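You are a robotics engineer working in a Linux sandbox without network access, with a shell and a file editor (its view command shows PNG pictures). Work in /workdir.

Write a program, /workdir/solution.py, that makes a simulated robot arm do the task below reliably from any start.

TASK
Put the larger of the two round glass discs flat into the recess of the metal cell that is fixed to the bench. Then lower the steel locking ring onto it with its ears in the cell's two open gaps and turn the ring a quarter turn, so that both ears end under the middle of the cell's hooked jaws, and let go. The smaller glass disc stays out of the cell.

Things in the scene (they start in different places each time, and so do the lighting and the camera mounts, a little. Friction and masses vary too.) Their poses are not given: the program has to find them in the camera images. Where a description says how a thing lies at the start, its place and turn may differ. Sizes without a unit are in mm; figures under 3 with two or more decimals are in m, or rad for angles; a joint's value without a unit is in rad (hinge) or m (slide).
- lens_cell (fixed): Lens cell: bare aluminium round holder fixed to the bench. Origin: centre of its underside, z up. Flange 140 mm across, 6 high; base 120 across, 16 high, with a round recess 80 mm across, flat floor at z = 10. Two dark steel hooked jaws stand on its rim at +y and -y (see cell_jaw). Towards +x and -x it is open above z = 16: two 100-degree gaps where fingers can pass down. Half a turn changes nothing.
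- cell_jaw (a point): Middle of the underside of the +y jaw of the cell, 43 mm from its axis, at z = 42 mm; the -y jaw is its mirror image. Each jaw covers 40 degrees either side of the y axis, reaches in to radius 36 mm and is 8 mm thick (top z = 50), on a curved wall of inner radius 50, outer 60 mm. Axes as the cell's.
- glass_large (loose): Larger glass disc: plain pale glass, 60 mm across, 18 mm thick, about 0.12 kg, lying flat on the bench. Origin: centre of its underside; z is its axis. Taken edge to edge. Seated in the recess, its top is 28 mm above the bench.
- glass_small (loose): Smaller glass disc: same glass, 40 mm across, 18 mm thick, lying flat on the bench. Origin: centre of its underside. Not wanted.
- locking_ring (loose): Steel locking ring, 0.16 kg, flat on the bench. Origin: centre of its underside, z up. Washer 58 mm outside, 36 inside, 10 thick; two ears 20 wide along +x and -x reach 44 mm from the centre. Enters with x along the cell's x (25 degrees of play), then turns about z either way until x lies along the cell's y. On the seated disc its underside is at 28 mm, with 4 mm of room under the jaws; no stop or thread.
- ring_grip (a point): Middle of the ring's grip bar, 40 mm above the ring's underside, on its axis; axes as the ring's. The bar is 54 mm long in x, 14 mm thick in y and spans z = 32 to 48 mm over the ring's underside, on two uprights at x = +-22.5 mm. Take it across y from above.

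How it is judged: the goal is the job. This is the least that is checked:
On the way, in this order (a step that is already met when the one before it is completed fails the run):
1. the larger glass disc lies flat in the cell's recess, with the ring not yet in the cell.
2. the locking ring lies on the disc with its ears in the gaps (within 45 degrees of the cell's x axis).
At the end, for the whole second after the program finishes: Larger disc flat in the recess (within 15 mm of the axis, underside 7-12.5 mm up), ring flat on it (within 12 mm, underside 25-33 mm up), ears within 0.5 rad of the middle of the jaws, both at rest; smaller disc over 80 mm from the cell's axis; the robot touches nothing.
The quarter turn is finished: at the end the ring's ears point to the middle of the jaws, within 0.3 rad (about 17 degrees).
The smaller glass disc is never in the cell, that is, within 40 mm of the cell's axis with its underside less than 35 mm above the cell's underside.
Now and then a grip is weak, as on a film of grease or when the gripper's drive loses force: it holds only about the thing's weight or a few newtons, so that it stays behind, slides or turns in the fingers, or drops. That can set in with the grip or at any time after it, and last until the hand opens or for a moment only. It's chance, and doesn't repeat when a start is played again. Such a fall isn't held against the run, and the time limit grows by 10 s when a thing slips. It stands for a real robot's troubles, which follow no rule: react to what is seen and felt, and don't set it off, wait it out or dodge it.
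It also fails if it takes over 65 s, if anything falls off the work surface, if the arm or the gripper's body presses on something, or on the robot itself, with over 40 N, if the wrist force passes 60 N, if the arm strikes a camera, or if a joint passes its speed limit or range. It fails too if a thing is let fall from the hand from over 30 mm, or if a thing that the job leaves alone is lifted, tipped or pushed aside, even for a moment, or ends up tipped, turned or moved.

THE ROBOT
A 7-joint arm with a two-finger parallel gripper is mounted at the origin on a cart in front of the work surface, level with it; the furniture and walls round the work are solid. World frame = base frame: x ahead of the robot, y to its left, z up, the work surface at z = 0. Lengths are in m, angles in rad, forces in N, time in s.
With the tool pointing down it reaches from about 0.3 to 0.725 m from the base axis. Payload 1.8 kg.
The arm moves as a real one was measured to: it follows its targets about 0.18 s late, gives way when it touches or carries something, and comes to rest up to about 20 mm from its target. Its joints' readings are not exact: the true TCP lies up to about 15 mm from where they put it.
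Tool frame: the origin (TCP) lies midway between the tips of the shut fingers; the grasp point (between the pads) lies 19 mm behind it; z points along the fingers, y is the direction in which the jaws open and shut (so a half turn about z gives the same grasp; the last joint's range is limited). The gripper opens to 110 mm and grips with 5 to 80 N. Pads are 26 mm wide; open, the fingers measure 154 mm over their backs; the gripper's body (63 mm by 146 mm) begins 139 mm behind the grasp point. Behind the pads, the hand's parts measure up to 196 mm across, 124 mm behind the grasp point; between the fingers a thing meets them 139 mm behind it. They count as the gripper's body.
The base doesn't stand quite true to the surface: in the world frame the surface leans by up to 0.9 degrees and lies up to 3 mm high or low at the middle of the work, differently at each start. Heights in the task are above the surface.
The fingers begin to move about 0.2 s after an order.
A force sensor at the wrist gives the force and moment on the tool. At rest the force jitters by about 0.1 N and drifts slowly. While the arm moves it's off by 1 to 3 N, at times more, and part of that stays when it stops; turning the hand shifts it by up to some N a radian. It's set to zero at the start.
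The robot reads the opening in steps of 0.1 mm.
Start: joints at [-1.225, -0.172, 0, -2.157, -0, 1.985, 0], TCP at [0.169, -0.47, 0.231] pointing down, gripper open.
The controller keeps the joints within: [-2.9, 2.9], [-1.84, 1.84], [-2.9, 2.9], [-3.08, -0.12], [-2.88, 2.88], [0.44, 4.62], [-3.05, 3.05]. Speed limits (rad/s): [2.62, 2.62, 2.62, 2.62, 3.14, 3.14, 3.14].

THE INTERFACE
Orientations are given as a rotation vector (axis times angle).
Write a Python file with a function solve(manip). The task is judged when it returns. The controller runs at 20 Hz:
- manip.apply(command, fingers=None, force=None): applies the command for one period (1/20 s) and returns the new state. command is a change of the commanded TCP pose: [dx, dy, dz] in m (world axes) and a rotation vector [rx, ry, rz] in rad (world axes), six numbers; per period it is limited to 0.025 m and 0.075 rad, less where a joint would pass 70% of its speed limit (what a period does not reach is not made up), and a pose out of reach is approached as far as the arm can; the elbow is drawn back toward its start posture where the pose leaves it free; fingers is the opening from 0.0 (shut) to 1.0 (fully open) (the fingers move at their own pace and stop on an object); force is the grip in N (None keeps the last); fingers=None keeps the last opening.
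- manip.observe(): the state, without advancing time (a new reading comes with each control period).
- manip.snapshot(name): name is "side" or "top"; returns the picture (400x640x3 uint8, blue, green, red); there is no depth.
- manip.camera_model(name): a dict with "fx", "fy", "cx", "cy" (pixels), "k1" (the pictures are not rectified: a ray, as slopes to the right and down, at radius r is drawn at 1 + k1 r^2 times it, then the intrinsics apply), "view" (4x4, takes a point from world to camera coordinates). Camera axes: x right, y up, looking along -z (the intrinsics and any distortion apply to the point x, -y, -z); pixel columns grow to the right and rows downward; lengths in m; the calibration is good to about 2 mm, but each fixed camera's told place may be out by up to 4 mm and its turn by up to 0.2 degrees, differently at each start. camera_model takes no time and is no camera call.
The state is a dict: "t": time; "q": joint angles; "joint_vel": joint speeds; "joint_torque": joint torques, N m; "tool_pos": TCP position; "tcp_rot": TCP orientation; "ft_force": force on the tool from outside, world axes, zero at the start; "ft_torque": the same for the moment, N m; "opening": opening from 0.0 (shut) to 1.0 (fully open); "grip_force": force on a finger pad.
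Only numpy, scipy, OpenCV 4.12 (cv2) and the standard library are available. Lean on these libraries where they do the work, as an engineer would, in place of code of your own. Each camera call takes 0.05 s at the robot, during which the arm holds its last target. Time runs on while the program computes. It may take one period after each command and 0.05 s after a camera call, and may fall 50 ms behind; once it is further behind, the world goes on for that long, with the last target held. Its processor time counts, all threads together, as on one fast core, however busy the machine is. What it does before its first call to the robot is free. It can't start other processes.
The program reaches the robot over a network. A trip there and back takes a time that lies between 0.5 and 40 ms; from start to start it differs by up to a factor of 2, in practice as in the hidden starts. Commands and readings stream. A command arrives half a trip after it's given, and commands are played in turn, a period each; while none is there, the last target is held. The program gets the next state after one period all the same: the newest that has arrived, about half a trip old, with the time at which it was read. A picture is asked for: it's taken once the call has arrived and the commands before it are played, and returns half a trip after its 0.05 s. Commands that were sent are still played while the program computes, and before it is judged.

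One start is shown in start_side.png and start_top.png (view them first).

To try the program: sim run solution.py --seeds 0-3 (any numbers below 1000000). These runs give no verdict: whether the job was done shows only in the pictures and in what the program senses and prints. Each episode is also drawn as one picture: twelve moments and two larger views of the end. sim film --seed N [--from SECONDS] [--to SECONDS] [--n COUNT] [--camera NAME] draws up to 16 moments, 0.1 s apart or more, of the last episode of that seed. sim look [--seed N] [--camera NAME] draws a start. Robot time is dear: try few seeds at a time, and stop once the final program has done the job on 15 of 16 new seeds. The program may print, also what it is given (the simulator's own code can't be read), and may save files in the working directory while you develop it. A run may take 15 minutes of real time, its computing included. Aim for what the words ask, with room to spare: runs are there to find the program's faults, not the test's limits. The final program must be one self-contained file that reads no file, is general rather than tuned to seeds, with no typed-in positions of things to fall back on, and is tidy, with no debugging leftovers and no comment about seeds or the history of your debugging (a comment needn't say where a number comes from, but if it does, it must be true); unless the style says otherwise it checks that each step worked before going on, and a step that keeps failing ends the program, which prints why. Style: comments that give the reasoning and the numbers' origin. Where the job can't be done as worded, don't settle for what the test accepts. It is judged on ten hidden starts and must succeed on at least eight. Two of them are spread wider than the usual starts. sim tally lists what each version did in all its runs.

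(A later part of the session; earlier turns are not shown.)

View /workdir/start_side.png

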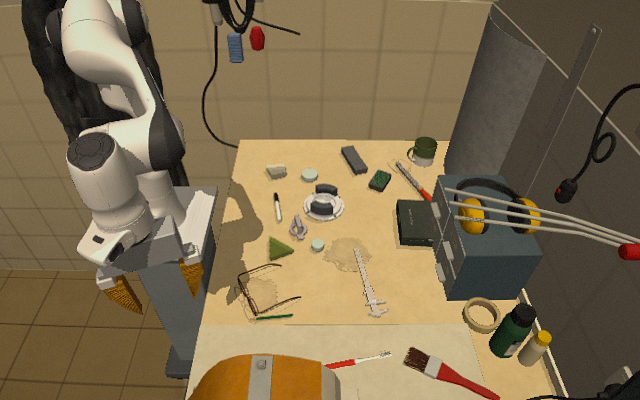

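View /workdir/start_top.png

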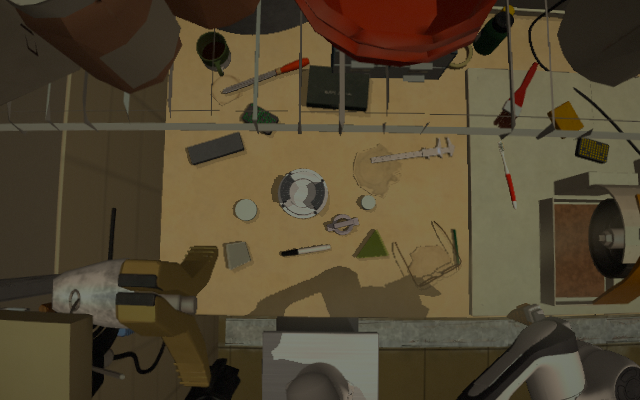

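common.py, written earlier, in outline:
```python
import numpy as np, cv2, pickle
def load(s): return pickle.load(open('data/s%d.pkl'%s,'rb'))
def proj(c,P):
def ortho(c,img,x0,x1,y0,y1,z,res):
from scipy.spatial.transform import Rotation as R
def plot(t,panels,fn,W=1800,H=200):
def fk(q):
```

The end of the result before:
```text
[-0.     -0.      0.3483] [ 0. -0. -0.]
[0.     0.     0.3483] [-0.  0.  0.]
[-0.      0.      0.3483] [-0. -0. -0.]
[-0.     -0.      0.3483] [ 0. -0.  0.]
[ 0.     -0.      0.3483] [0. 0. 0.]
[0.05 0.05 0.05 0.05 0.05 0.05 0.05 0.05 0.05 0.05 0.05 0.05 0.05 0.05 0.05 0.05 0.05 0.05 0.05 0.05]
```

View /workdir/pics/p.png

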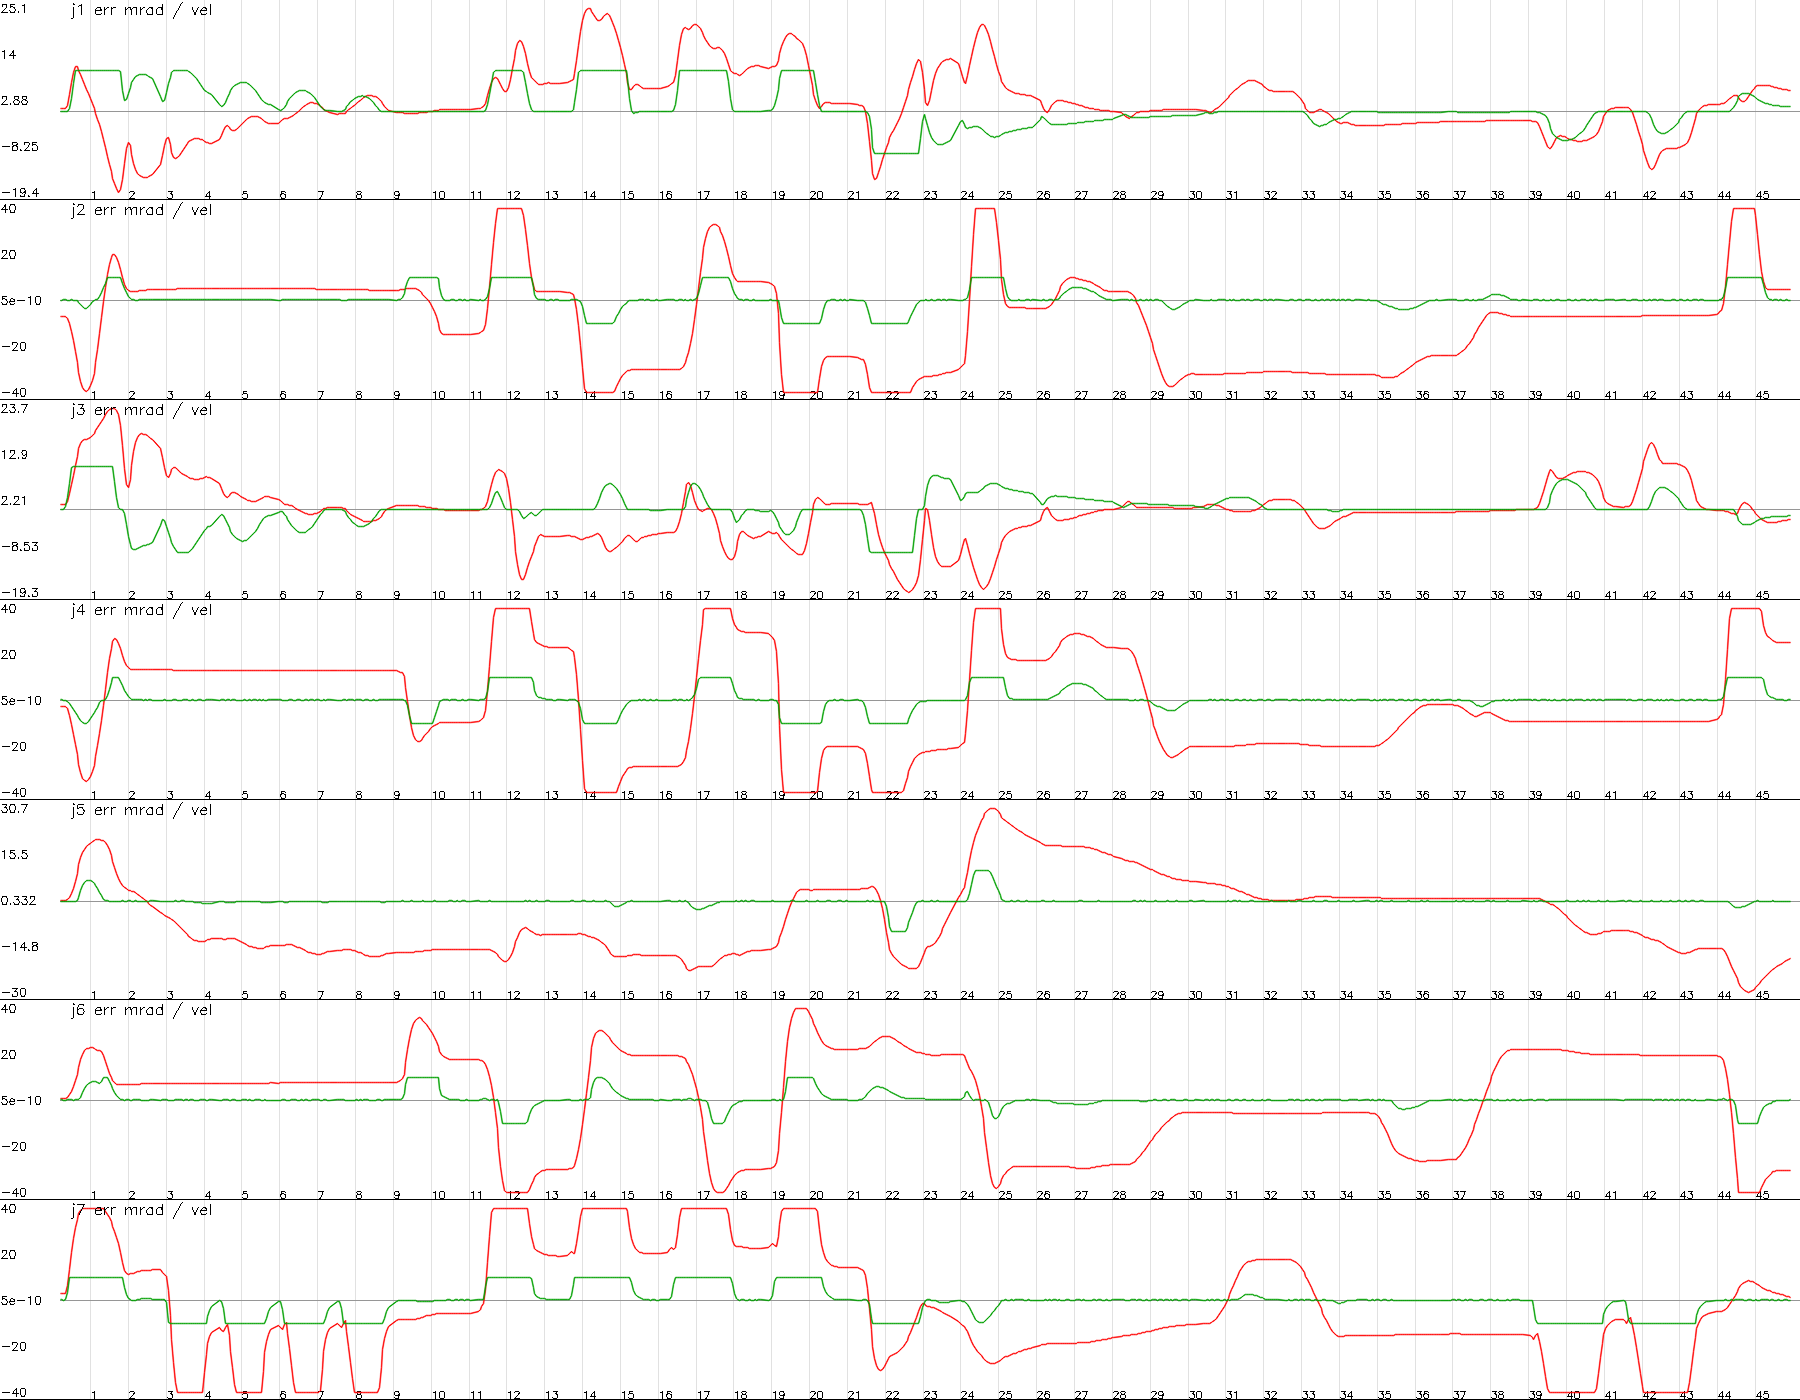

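```bash
cd /workdir; cat > vis.py <<'E'
import cv2
import numpy as np
from scipy.optimize import least_squares
from scipy.spatial.transform import Rotation

cv2.setNumThreads(1)  # all threads' time is charged, so more of them only cost

MM = 1e-3
UP = np.array([0.0, 0.0, 1.0])


def turn_z(angle):
    return Rotation.from_rotvec(angle * UP)


def heading(angle):
    return np.array([np.cos(angle), np.sin(angle), 0.0])


def wrap_half(angle):
    """Into +-90 degrees: the hand, the ring and the cell all repeat after half a turn."""
    return (angle + np.pi / 2) % np.pi - np.pi / 2


# --------------------------------------------------------------------------
# Shapes: each thing is a union of convex pieces, in the task's millimetres.
# --------------------------------------------------------------------------

def arc(radius, start=0, stop=345, count=24):
    angles = np.radians(np.linspace(start, stop, count))
    return radius * np.c_[np.cos(angles), np.sin(angles)]


def prism(outline, bottom, top):
    return np.array([(x, y, z) for x, y in outline for z in (bottom, top)]) * MM


def box(x0, x1, half_y, bottom, top):
    return prism([(x, y) for x in (x0, x1) for y in (-half_y, half_y)], bottom, top)


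def sectors(inner, outer, start, stop, count, bottom, top):
    cuts = np.linspace(start, stop, count + 1)
    return [prism(np.r_[arc(inner, a, b, 2), arc(outer, a, b, 3)], bottom, top)
            for a, b in zip(cuts, cuts[1:])]


class Shape:
    def __init__(self, pieces, yaw_steps=1):
        self.points = np.vstack(pieces)
        ends = np.cumsum([len(piece) for piece in pieces])
        self.pieces = [slice(a, b) for a, b in zip(np.r_[0, ends], ends)]
        self.yaws = np.arange(yaw_steps) * np.pi / yaw_steps

    def at(self, pose):
        """The corners in the world for an upright pose (x, y, z, yaw)."""
        c, s = np.cos(pose[3]), np.sin(pose[3])
        return self.points @ np.array([[c, s, 0], [-s, c, 0], [0, 0, 1]]) + pose[:3]


DISC = Shape([prism(arc(30), 0, 18)])
RING = Shape(sectors(18, 29, 0, 360, 12, 0, 10)
             + [box(26, 44, 10, 0, 10), box(-44, -26, 10, 0, 10),
                box(18, 27, 7, 10, 32), box(-27, -18, 7, 10, 32),
                box(-27, 27, 7, 32, 48)], yaw_steps=12)
CELL = Shape([prism(arc(70), 0, 6), prism(arc(60), 6, 16)]
             + sectors(50, 60, 50, 130, 3, 16, 42) + sectors(36, 60, 50, 130, 3, 42, 50)
             + sectors(50, 60, 230, 310, 3, 16, 42) + sectors(36, 60, 230, 310, 3, 42, 50),
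             yaw_steps=6)


# --------------------------------------------------------------------------
# Vision
# --------------------------------------------------------------------------

class Camera:
    def __init__(self, model):
        self.view = np.asarray(model["view"], float)
        self.focal = np.array([model["fx"], model["fy"]])
        self.centre = np.array([model["cx"], model["cy"]])
        self.k1 = model["k1"]
        self.position = np.linalg.inv(self.view)[:3, 3]

    def project(self, points):
        p = points @ self.view[:3, :3].T + self.view[:3, 3]
        slopes = p[..., :2] / p[..., 2:] * (-1, 1)
        stretch = 1 + self.k1 * (slopes[..., :1] ** 2 + slopes[..., 1:] ** 2)
        return slopes * stretch * self.focal + self.centre

    def sample(self, image, points):
        """The image's values at a 2-D array of world points."""
        pixels = self.project(points).astype(np.float32)
        return cv2.remap(image, pixels, None, cv2.INTER_LINEAR, borderMode=cv2.BORDER_REPLICATE)

    def ray(self, point):
        """The step along the line of sight through a point that raises it by one unit."""
        towards = self.position - point
        return towards / towards[2]


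def silhouette(shape, pixels, size):
    """How much of each pixel the shape covers (drawn four times finer, then averaged)."""
    canvas = np.zeros((4 * size[1], 4 * size[0]), np.uint8)
    corners = np.rint((4 * pixels + 1.5) * 16).astype(np.int32)
    for piece in shape.pieces:
        cv2.fillConvexPoly(canvas, cv2.convexHull(corners[piece]), 255, shift=4)
    return cv2.resize(canvas, tuple(size), interpolation=cv2.INTER_AREA) / np.float32(255)


class Window:
    """A patch of a foreground map, to be compared with a shape's silhouette."""

    def __init__(self, camera, foreground, points, margin):
        pixels = camera.project(points)
        self.camera = camera
        self.corner = np.floor(pixels.min(0)) - margin
        self.size = (np.ceil(pixels.max(0)) + margin + 1 - self.corner).astype(int)
        patch = cv2.getRectSubPix(foreground, tuple(self.size), tuple(self.corner + (self.size - 1) / 2))
        self.seen = cv2.GaussianBlur(patch, (5, 5), 0.7)

    def draw(self, shape, points):
        drawn = silhouette(shape, self.camera.project(points) - self.corner, self.size)
        return cv2.GaussianBlur(drawn, (5, 5), 0.8)

    def agreement(self, shape, points):
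        """1 if the shape is all foreground and the band round it all background."""
        inside = (self.draw(shape, points) > 0.5).astype(np.uint8)
        band = cv2.dilate(inside, cv2.getStructuringElement(cv2.MORPH_ELLIPSE, (5, 5))) - inside
        seen = self.seen > 0.5
        return seen[inside > 0].mean() - seen[band > 0].mean()


def refine(residuals, start, steps, rounds=8):
    """Least squares with coarse central differences, as a drawing has no finer slope."""
    steps = np.asarray(steps)

    def scaled(u):
        return residuals(start + u * steps)

    def slopes(u):
        return np.stack([(scaled(u + e) - scaled(u - e)) / 2 for e in np.eye(len(u))], 1)

    fit = least_squares(scaled, np.zeros(len(steps)), slopes, x_scale=5.0, max_nfev=rounds, ftol=3e-3)
    return start + fit.x * steps


class Picture:
    def __init__(self, camera, image):
        self.camera = camera
        self.log = np.log(image.astype(np.float32) + 4)
        blue, green, red = cv2.split(self.log)
        self.light = (blue + green + red) / 3
        chroma = blue - (green + red) / 2
        coarse = np.clip(chroma[::4, ::4] * 150 + 200, 0, 255).astype(np.uint8)
        bench = (cv2.medianBlur(coarse, 27).astype(np.float32) - 200) / 150
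        overall = np.median(camera.sample(chroma, BENCH[::4, ::4]))
        bench = np.clip(bench, overall - 0.05, overall + 0.05)
        self.chroma = chroma - cv2.resize(bench, chroma.shape[::-1])
        nearby = cv2.dilate(cv2.GaussianBlur(self.chroma, (3, 3), 0.6), np.ones((3, 3), np.uint8))
        self.grey = np.clip((self.chroma / np.maximum(nearby, 0.16) - 0.2) / 0.6, 0, 1)


GRID = 3 * MM
BENCH = np.stack(np.meshgrid(np.arange(0.24, 0.84, GRID), np.arange(-0.51, 0.51, GRID), [0.0],
                             indexing="ij"), -1)[:, :, 0]


def candidates(shape, pictures, count):
    level = shape.points[:, 2].mean() * UP
    middle = BENCH.mean((0, 1))
    half = int(np.abs(shape.points).max() / GRID) + 12
    maps = [picture.camera.sample(picture.grey, BENCH + level) for picture in pictures]
    scores = np.zeros((len(shape.yaws),) + maps[0].shape, np.float32)
    for score, yaw in zip(scores, shape.yaws):
        points = shape.at(np.r_[middle, yaw])
        for picture, seen in zip(pictures, maps):
            towards = picture.camera.position - points
            flat = points + towards * (level[2] - points[:, 2:]) / towards[:, 2:]
            inside = silhouette(shape, (flat - middle)[:, 1::-1] / GRID + half, (2 * half + 1,) * 2)
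            band = cv2.dilate(inside, cv2.getStructuringElement(cv2.MORPH_ELLIPSE, (7, 7))) - inside
            match = cv2.filter2D(seen, -1, inside / inside.sum() - band / band.sum())
            score += cv2.dilate(match, np.ones((3, 3), np.uint8))
    best = cv2.GaussianBlur(scores.max(0), (3, 3), 0)
    for _ in range(count):
        column, row = cv2.minMaxLoc(best)[3]
        yield np.r_[BENCH[row, column], shape.yaws[scores[:, row, column].argmax()]]
        cv2.circle(best, (column, row), 12, -2, -1)


def fit_pose(shape, pictures, guess):
    side, top = (Window(p.camera, p.grey, shape.at(guess), 6) for p in pictures)

    def views(v):
        points = shape.at(v)
        return (side, points), (top, points + (v[4], 0, 0))

    weights = [1 - cv2.erode(w.seen, np.ones((3, 3), np.uint8)) * 0.9 for w in (side, top)]

    def residuals(v):
        misfit = [((w.draw(shape, points) - w.seen) * weight).ravel()
                  for (w, points), weight in zip(views(v), weights)]
        return np.concatenate(misfit + [[(v[2] - guess[2]) / 0.01, v[3] - guess[3], v[4] / 0.01]])

    v = refine(residuals, np.r_[guess, 0], [MM, MM, MM, 0.03, MM])
    return v, [w.agreement(shape, points) for w, points in views(v)]


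def jaw_yaw(pictures, centre):
    angles = np.radians(np.arange(0, 360, 2))
    circle = np.c_[np.cos(angles), np.sin(angles), 0 * angles]
    points = centre + 50 * MM * UP + np.arange(40, 57, 2)[:, None, None] * MM * circle
    out=[]
    for p in pictures:
        light = p.camera.sample(p.light, points).mean(0)
        yaws = np.radians(np.arange(-90, 90, 1.0))
        away = np.abs(wrap_half(angles - yaws[:, None] - np.pi / 2)) - np.radians(40)
        kernel = np.tanh(away / 0.04) * (0.3+np.exp(-(away / 0.2) ** 2))
        out.append(kernel @ (light - light.mean()))
    return [yaws[o.argmax()] for o in out+[sum(out)]]
E
cat > t1.py <<'E'
from common import *
from vis import *
import time
np.set_printoptions(precision=2,suppress=True,linewidth=200)
T=[]
for s in range(30):
    d=load(s);t0=time.process_time()
    P=[Picture(Camera(d['cam'][n]),np.mean(d['img'][n][:2],0)) for n in('side','top')]
    o='%2d '%s;res=[]
    for sh,k in((CELL,2),(DISC,3),(RING,3)):
        F=[fit_pose(sh,P,g) for g in candidates(sh,P,k)]
        i=np.argsort([-sum(f[1]) for f in F]);v,a=F[i[0]];res.append((sh,v))
        o+='| %d %4.0f %4.0f z%4.1f y%4.0f dx%4.1f a %.2f %.2f 2nd %.2f'%(i[0],*(v[:3]*1e3),np.degrees(wrap_half(v[3])),v[4]*1e3,*a,np.mean(F[i[1]][1]))
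        if sh is CELL:o+=' %s'%np.degrees(jaw_yaw(P,v[:3]))
    print(o,'%.2f'%(time.process_time()-t0))
    for sh,v in res:
      for p,n in zip(P,('side','top')):
        pts=sh.at(v)+((v[4] if n=='top' else 0),0,0);px=p.camera.project(pts);z=3 if sh is CELL else 5;N=180//z;c=np.round(px.mean(0))-N//2
        im=cv2.resize(cv2.convertScaleAbs(d['img'][n][0][int(c[1]):int(c[1])+N,int(c[0]):int(c[0])+N],alpha=1.5 if n=='top' else 1),None,fx=z,fy=z,interpolation=cv2.INTER_CUBIC)
        m=silhouette(sh,(px-c+.5)*z-.5,(180,180))>.5
        cv2.drawContours(im,cv2.findContours(m.astype('u1'),cv2.RETR_LIST,1)[0],-1,(0,0,255));T.append(im)
S=[0,4,7,10,11,13,20,21,22,24,25,27,5,29]
T=[T[s*6+i] for s in S for i in range(6)]
cv2.imwrite('pics/z.png',np.vstack([np.hstack(T[i:i+12]) for i in range(0,len(T),12)]))
E
OMP_NUM_THREADS=1 python3 t1.py
```

View /workdir/pics/z.png

```text
 0 | 0  606  -10 z 2.8 y -30 dx 5.5 a 0.97 0.84 2nd 0.28 [-26. -26. -26.]| 0  636  319 z 5.4 y   3 dx 7.0 a 0.92 0.62 2nd 0.56| 0  429  189 z 5.2 y -68 dx 5.0 a 0.81 0.94 2nd 0.48 0.29
 1 | 0  539   74 z-8.5 y  26 dx-5.1 a 0.95 0.97 2nd 0.26 [25. 28. 27.]| 0  562 -176 z-8.1 y   1 dx-3.9 a 0.99 0.97 2nd 0.57| 0  443  247 z-6.9 y -17 dx-4.1 a 0.83 0.91 2nd 0.56 0.28
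 2 | 0  550   63 z 3.3 y -25 dx 2.3 a 0.96 0.97 2nd 0.27 [-22. -21. -21.]| 0  552 -310 z 0.6 y   5 dx 0.9 a 0.96 0.95 2nd 0.58| 0  435  168 z 3.6 y  17 dx 2.1 a 0.84 0.87 2nd 0.58 0.27
 3 | 0  583  -45 z-2.2 y   5 dx-1.1 a 0.95 0.79 2nd 0.18 [2. 5. 2.]| 0  522   79 z-3.3 y   7 dx-2.1 a 0.94 0.97 2nd 0.53| 0  606 -297 z-1.3 y -83 dx-1.0 a 0.89 0.81 2nd 0.60 0.27
 4 | 0  623  -14 z-0.8 y -27 dx-1.7 a 0.96 0.85 2nd 0.38 [-22. -23. -22.]| 0  610 -301 z 0.3 y   3 dx-1.0 a 0.94 0.56 2nd 0.62| 0  529  308 z 1.0 y  63 dx-0.7 a 0.82 0.87 2nd 0.48 0.27
 5 | 0  637   88 z 2.7 y -13 dx 2.2 a 0.96 0.82 2nd 0.31 [-19. -10. -10.]| 0  503  255 z 5.7 y   5 dx 2.3 a 0.93 0.93 2nd 0.52| 0  412  207 z 4.9 y -69 dx 2.1 a 0.81 0.87 2nd 0.63 0.27
 6 | 0  585   39 z 5.2 y  -7 dx-3.0 a 0.95 0.97 2nd 0.30 [-6. -9. -8.]| 0  446 -100 z 8.9 y   1 dx-3.1 a 0.92 0.96 2nd 0.52| 0  474  141 z 7.9 y -81 dx-3.6 a 0.82 0.83 2nd 0.59 0.28
 7 | 0  616  -88 z 0.9 y -18 dx 5.1 a 0.86 0.82 2nd 0.26 [-14. -18. -18.]| 0  461   -3 z 2.0 y   9 dx 3.9 a 0.94 0.98 2nd 0.54| 0  486 -151 z-0.3 y  85 dx 4.2 a 0.86 0.91 2nd 0.57 0.29
 8 | 0  597   15 z-6.3 y  17 dx-1.7 a 0.94 0.99 2nd 0.28 [15. 17. 16.]| 0  532 -139 z-3.8 y -12 dx-1.1 a 0.94 0.96 2nd 0.60| 0  432   60 z-4.4 y  14 dx-1.5 a 0.87 0.86 2nd 0.62 0.27
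 9 | 0  664 -134 z-0.1 y  18 dx 8.9 a 0.94 0.83 2nd 0.32 [15. 12. 14.]| 0  471    5 z 2.0 y   6 dx 9.4 a 0.96 0.95 2nd 0.63| 0  500  364 z 0.6 y   7 dx10.8 a 0.81 0.86 2nd 0.58 0.28
10 | 0  579   -6 z 5.4 y -23 dx 2.1 a 0.97 0.94 2nd 0.31 [-18. -21. -20.]| 0  528 -289 z 4.0 y   3 dx 1.3 a 0.96 0.96 2nd 0.57| 0  454   42 z 7.4 y  31 dx 2.1 a 0.84 0.92 2nd 0.56 0.25
11 | 0  538   85 z 0.8 y -29 dx-5.7 a 0.93 0.98 2nd 0.37 [-25. -31. -29.]| 0  622  184 z 1.1 y   2 dx-5.0 a 0.83 0.96 2nd 0.55| 0  519 -151 z 1.9 y  50 dx-6.4 a 0.91 0.94 2nd 0.57 0.26
12 | 0  548  108 z-1.6 y -21 dx 5.9 a 0.95 0.99 2nd 0.28 [-17. -18. -17.]| 0  467 -247 z 1.2 y   2 dx 3.1 a 0.96 0.94 2nd 0.64| 0  586  311 z-2.3 y -58 dx 6.4 a 0.81 0.91 2nd 0.56 0.27
13 | 0  642  137 z 1.4 y -16 dx 5.1 a 0.88 0.84 2nd 0.16 [-11. -11. -11.]| 0  577    7 z 1.5 y   2 dx 4.1 a 0.94 0.98 2nd 0.52| 0  538  330 z 3.0 y -17 dx 4.7 a 0.83 0.89 2nd 0.60 0.26
14 | 0  629   42 z-8.2 y  22 dx 0.5 a 0.95 0.97 2nd 0.32 [20. 21. 20.]| 0  410 -105 z-7.8 y   0 dx 0.4 a 0.96 0.96 2nd 0.56| 0  492   18 z-8.3 y  67 dx 0.7 a 0.90 0.91 2nd 0.54 0.27
15 | 0  560  -94 z-5.8 y -29 dx 1.8 a 0.97 0.98 2nd 0.42 [-24. -26. -25.]| 0  654  169 z-3.2 y -10 dx 1.6 a 0.95 0.94 2nd 0.62| 0  475   38 z-4.0 y  24 dx 0.6 a 0.86 0.85 2nd 0.61 0.27
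16 | 0  620  -17 z 1.8 y  -9 dx-1.7 a 0.96 0.87 2nd 0.35 [-6. -9. -8.]| 0  467 -131 z 3.9 y  -1 dx-2.6 a 0.96 0.96 2nd 0.62| 0  566  124 z 1.3 y  37 dx-2.3 a 0.84 0.91 2nd 0.59 0.27
17 | 0  549  -88 z-7.5 y  -9 dx 0.1 a 0.97 0.98 2nd 0.29 [-6. -8. -8.]| 0  515  162 z-5.1 y  -9 dx 0.7 a 0.97 0.96 2nd 0.56| 0  435 -154 z-8.3 y -45 dx-0.4 a 0.88 0.93 2nd 0.58 0.26
18 | 0  589   46 z 3.5 y -25 dx 3.2 a 0.98 0.98 2nd 0.31 [-23. -22. -22.]| 0  526  219 z 5.3 y  -5 dx 2.7 a 0.95 0.97 2nd 0.57| 0  575 -182 z 1.7 y -32 dx 3.0 a 0.87 0.93 2nd 0.64 0.26
19 | 0  678   27 z-4.4 y -26 dx 1.9 a 0.98 0.85 2nd 0.32 [-24. -24. -24.]| 0  493 -107 z-7.1 y  -2 dx 1.7 a 0.97 0.96 2nd 0.55| 0  636  247 z-3.3 y  46 dx 2.1 a 0.88 0.91 2nd 0.56 0.25
20 | 0  656   29 z 0.8 y   2 dx-2.0 a 0.89 0.74 2nd 0.17 [2. 3. 3.]| 0  443 -169 z 2.6 y   2 dx-3.1 a 0.98 0.98 2nd 0.55| 0  490   98 z-1.6 y -62 dx-2.5 a 0.91 0.93 2nd 0.55 0.25
21 | 0  658   17 z-7.8 y -26 dx 9.3 a 0.92 0.82 2nd 0.73 [-20. -28. -24.]| 0  489   62 z-5.0 y  -3 dx 8.5 a 0.95 0.99 2nd 0.53| 0  656 -200 z-5.8 y   4 dx 8.7 a 0.85 0.71 2nd 0.60 0.26
22 | 0  656  -43 z 0.5 y   9 dx 1.6 a 0.94 0.82 2nd 0.36 [8. 8. 8.]| 0  542  184 z 0.5 y  -8 dx 2.7 a 0.91 0.92 2nd 0.61| 0  544   61 z 1.5 y -29 dx 1.6 a 0.87 0.84 2nd 0.60 0.25
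23 | 0  566   16 z 4.6 y -25 dx 4.6 a 0.96 0.99 2nd 0.32 [-20. -21. -21.]| 0  573  192 z 3.9 y  -5 dx 5.0 a 0.96 0.96 2nd 0.54| 0  572 -288 z 7.1 y  62 dx 2.8 a 0.90 0.93 2nd 0.59 0.26
24 | 0  650   21 z-12.8 y   1 dx-1.5 a 0.98 0.80 2nd 0.68 [-4. -2. -3.]| 0  463   29 z-13.3 y   0 dx-1.0 a 0.97 0.96 2nd 0.65| 0  504  255 z-10.4 y  48 dx-1.5 a 0.86 0.85 2nd 0.60 0.26
25 | 0  644    2 z 5.3 y  -8 dx-3.7 a 0.96 0.83 2nd 0.31 [ -6. -11.  -8.]| 0  520 -309 z 9.1 y  -3 dx-2.6 a 0.97 0.95 2nd 0.66| 0  421  -38 z 9.5 y -87 dx-3.7 a 0.91 0.90 2nd 0.56 0.27
26 | 0  669    9 z-8.4 y  13 dx-1.4 a 0.97 0.83 2nd 0.28 [10. 11. 10.]| 0  537  276 z-8.5 y -14 dx-0.8 a 0.92 0.94 2nd 0.60| 0  607 -301 z-6.0 y  13 dx-2.4 a 0.83 0.86 2nd 0.65 0.26
27 | 0  546   55 z 5.8 y -12 dx 1.3 a 0.96 0.99 2nd 0.26 [-8. -9. -9.]| 0  640  -86 z 6.6 y   1 dx 3.1 a 0.92 0.72 2nd 0.59| 0  516  253 z 7.6 y  85 dx 0.4 a 0.84 0.91 2nd 0.52 0.27
28 | 0  563   79 z-2.0 y -29 dx 1.6 a 0.98 0.99 2nd 0.30 [-25. -24. -25.]| 0  406  201 z-2.2 y  -1 dx 0.2 a 0.95 0.98 2nd 0.55| 0  645 -254 z-0.3 y  21 dx 2.3 a 0.90 0.91 2nd 0.54 0.27
29 | 0  600  108 z 0.7 y -14 dx-2.4 a 0.96 0.83 2nd 0.21 [-13. -16. -15.]| 0  478  174 z 1.1 y  -7 dx-3.2 a 0.96 0.97 2nd 0.54| 0  614 -307 z 5.1 y   6 dx-1.0 a 0.86 0.76 2nd 0.61 0.26
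```

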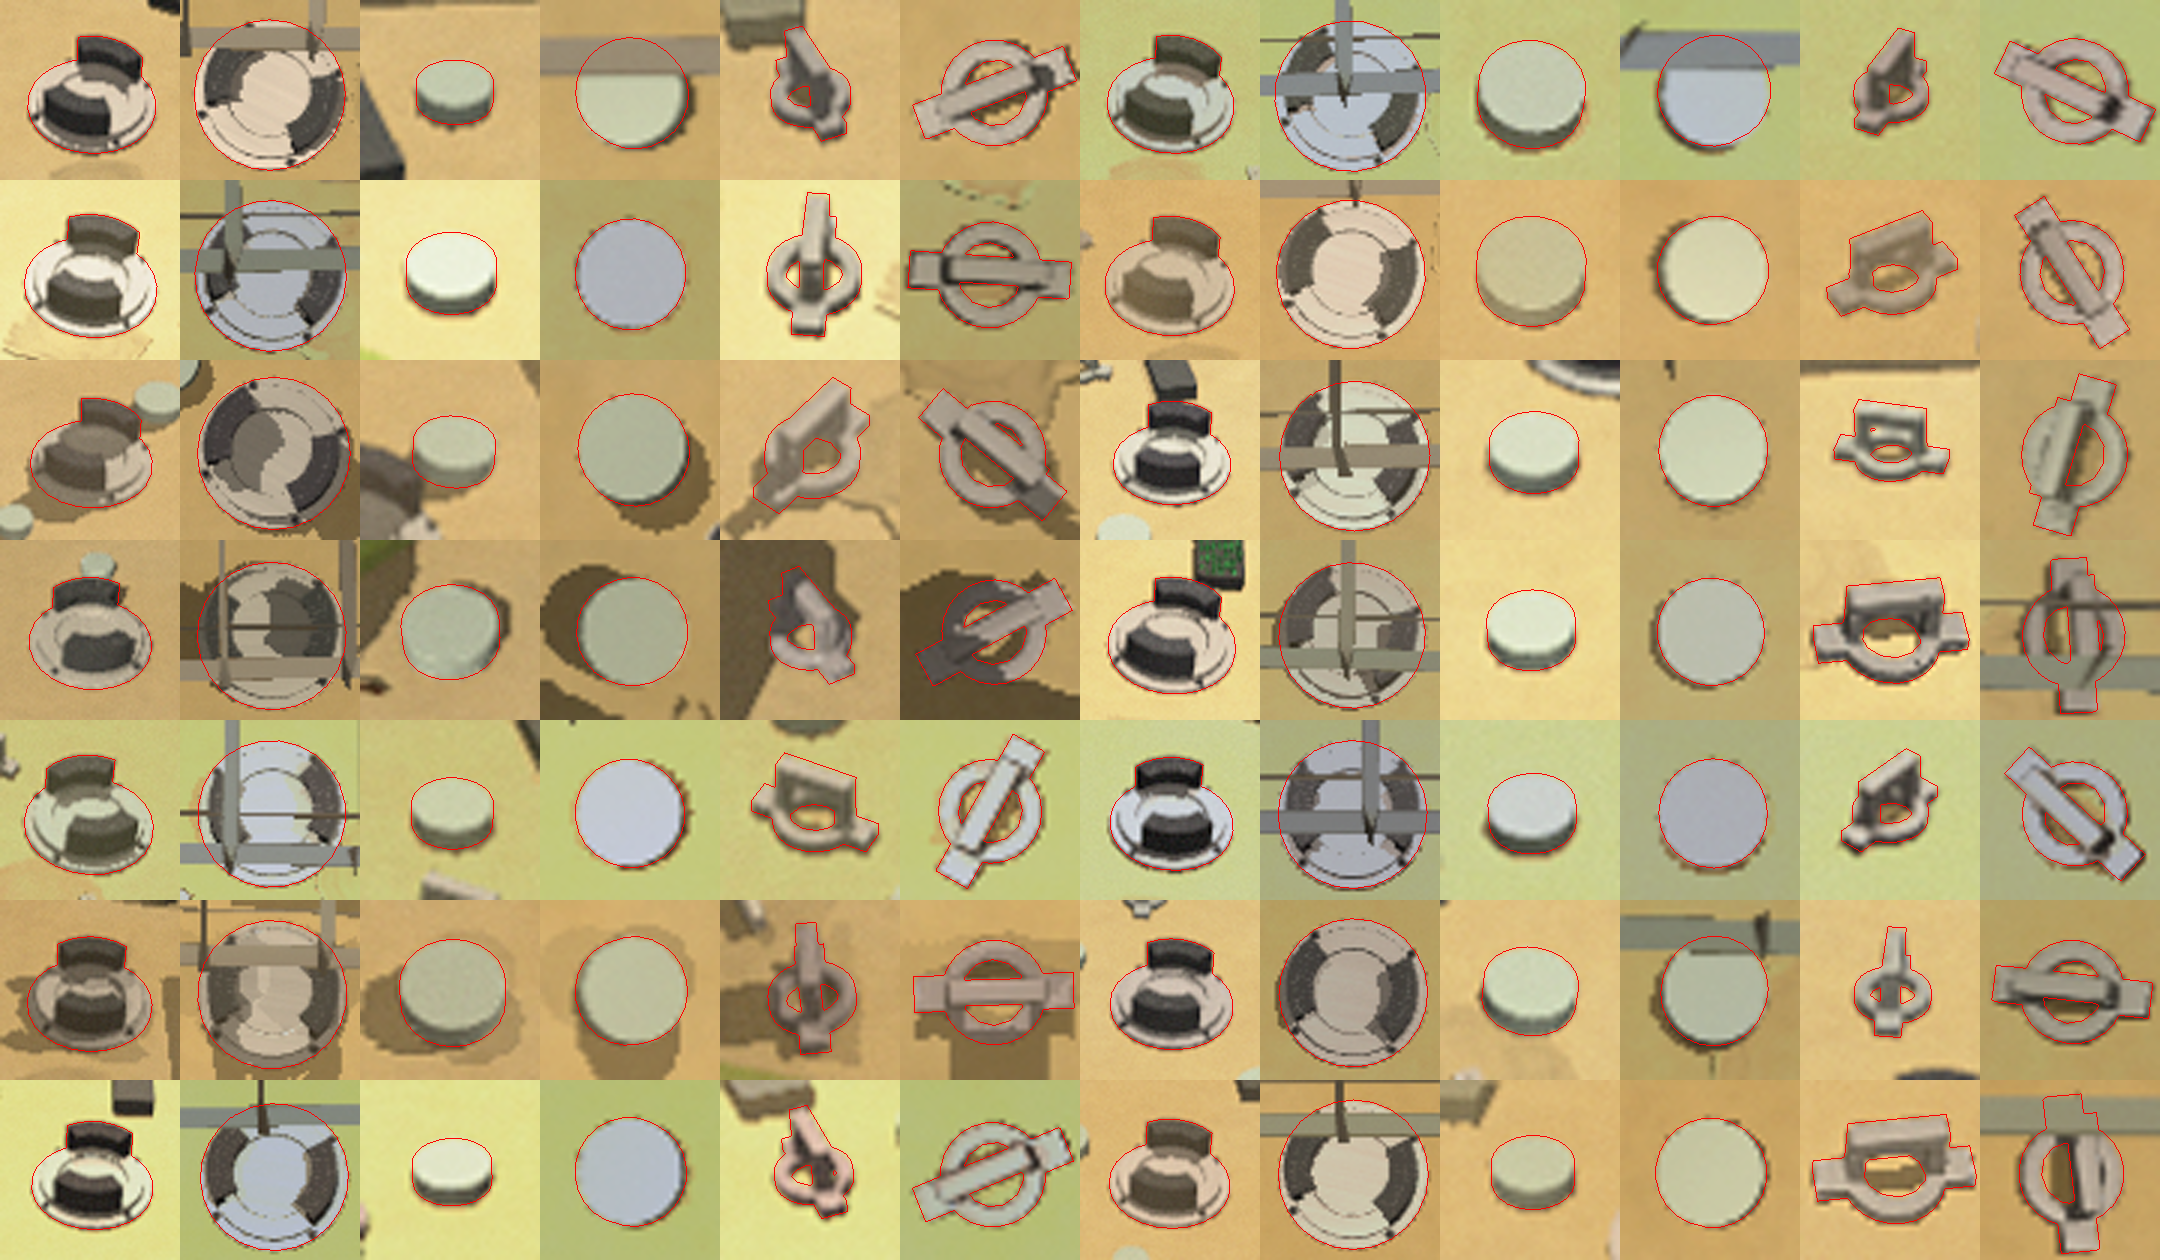

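```bash
cd /workdir; cat > t2.py <<'E'
from common import *
from vis import *
np.set_printoptions(precision=2,suppress=True,linewidth=200)
d=pickle.load(open('data/exp1.pkl','rb'));cam=Camera(d['cam']['side'])
def orange(image):
    image=image.astype('f4');b,g,r=cv2.split(np.log(image+4))
    core=((r-g>.33)&(r-b>.95)).astype('u1')
    k=np.ones((3,3),'u1')
    core=cv2.morphologyEx(core,cv2.MORPH_OPEN,np.ones((2,2),'u1')) if 0 else core
    def spread(m,s):
        m=m.astype('f4');return cv2.GaussianBlur(image*m[...,None],(0,0),s)/(cv2.GaussianBlur(m,(0,0),s)[...,None]+1e-9)
    inner=cv2.erode(core,k);outer=cv2.dilate(core,k)
    F=spread(inner+.05*core,1.5);B=spread(1-outer,1.0)
    a=((image-B)*(F-B)).sum(2)/(((F-B)**2).sum(2)+1)
    return np.clip(a,inner,outer).astype('f4')
T=[]
for im,s in d['shots'][:15]:
    u,v=cam.project(s['tool_pos']);a=orange(im['side'])
    b,g,r=cv2.split(np.log(im['side'].astype('f4')+4))
    o=[cv2.resize(cv2.getRectSubPix(x,(100,70),(round(u)+.5,round(v)-14.5)),None,fx=2,fy=2,interpolation=0) for x in (a,(r-g)/.8,(r-b)/2)]
    T.append(cv2.applyColorMap(np.clip(np.hstack(o)*255,0,255).astype('u1'),cv2.COLORMAP_TURBO))
cv2.imwrite('pics/z.png',np.vstack([np.hstack(T[i:i+3]) for i in range(0,15,3)]))
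# the finger's near face, rectified
T=[]
for i in (1,5,6):
    im,s=d['shots'][i];Rm=R.from_rotvec(s['tcp_rot']).as_matrix()
    Z,Y=np.meshgrid(np.arange(-.15,.03,.00025),np.arange(-.11,.11,.00025),indexing='ij')
    P=np.stack([0*Y-.013*np.sign(Rm[1,0]),Y,Z],-1)@Rm.T+s['tool_pos'];o=cam.sample(im['side'],P)
    o[::40]=(o[::40]*.7);o[:,::40]=o[:,::40]*.7;T.append(o)
cv2.imwrite('pics/z2.png',np.hstack(T[:2]))
E
python3 t2.py
```

View /workdir/pics/z.png

View /workdir/pics/z2.png

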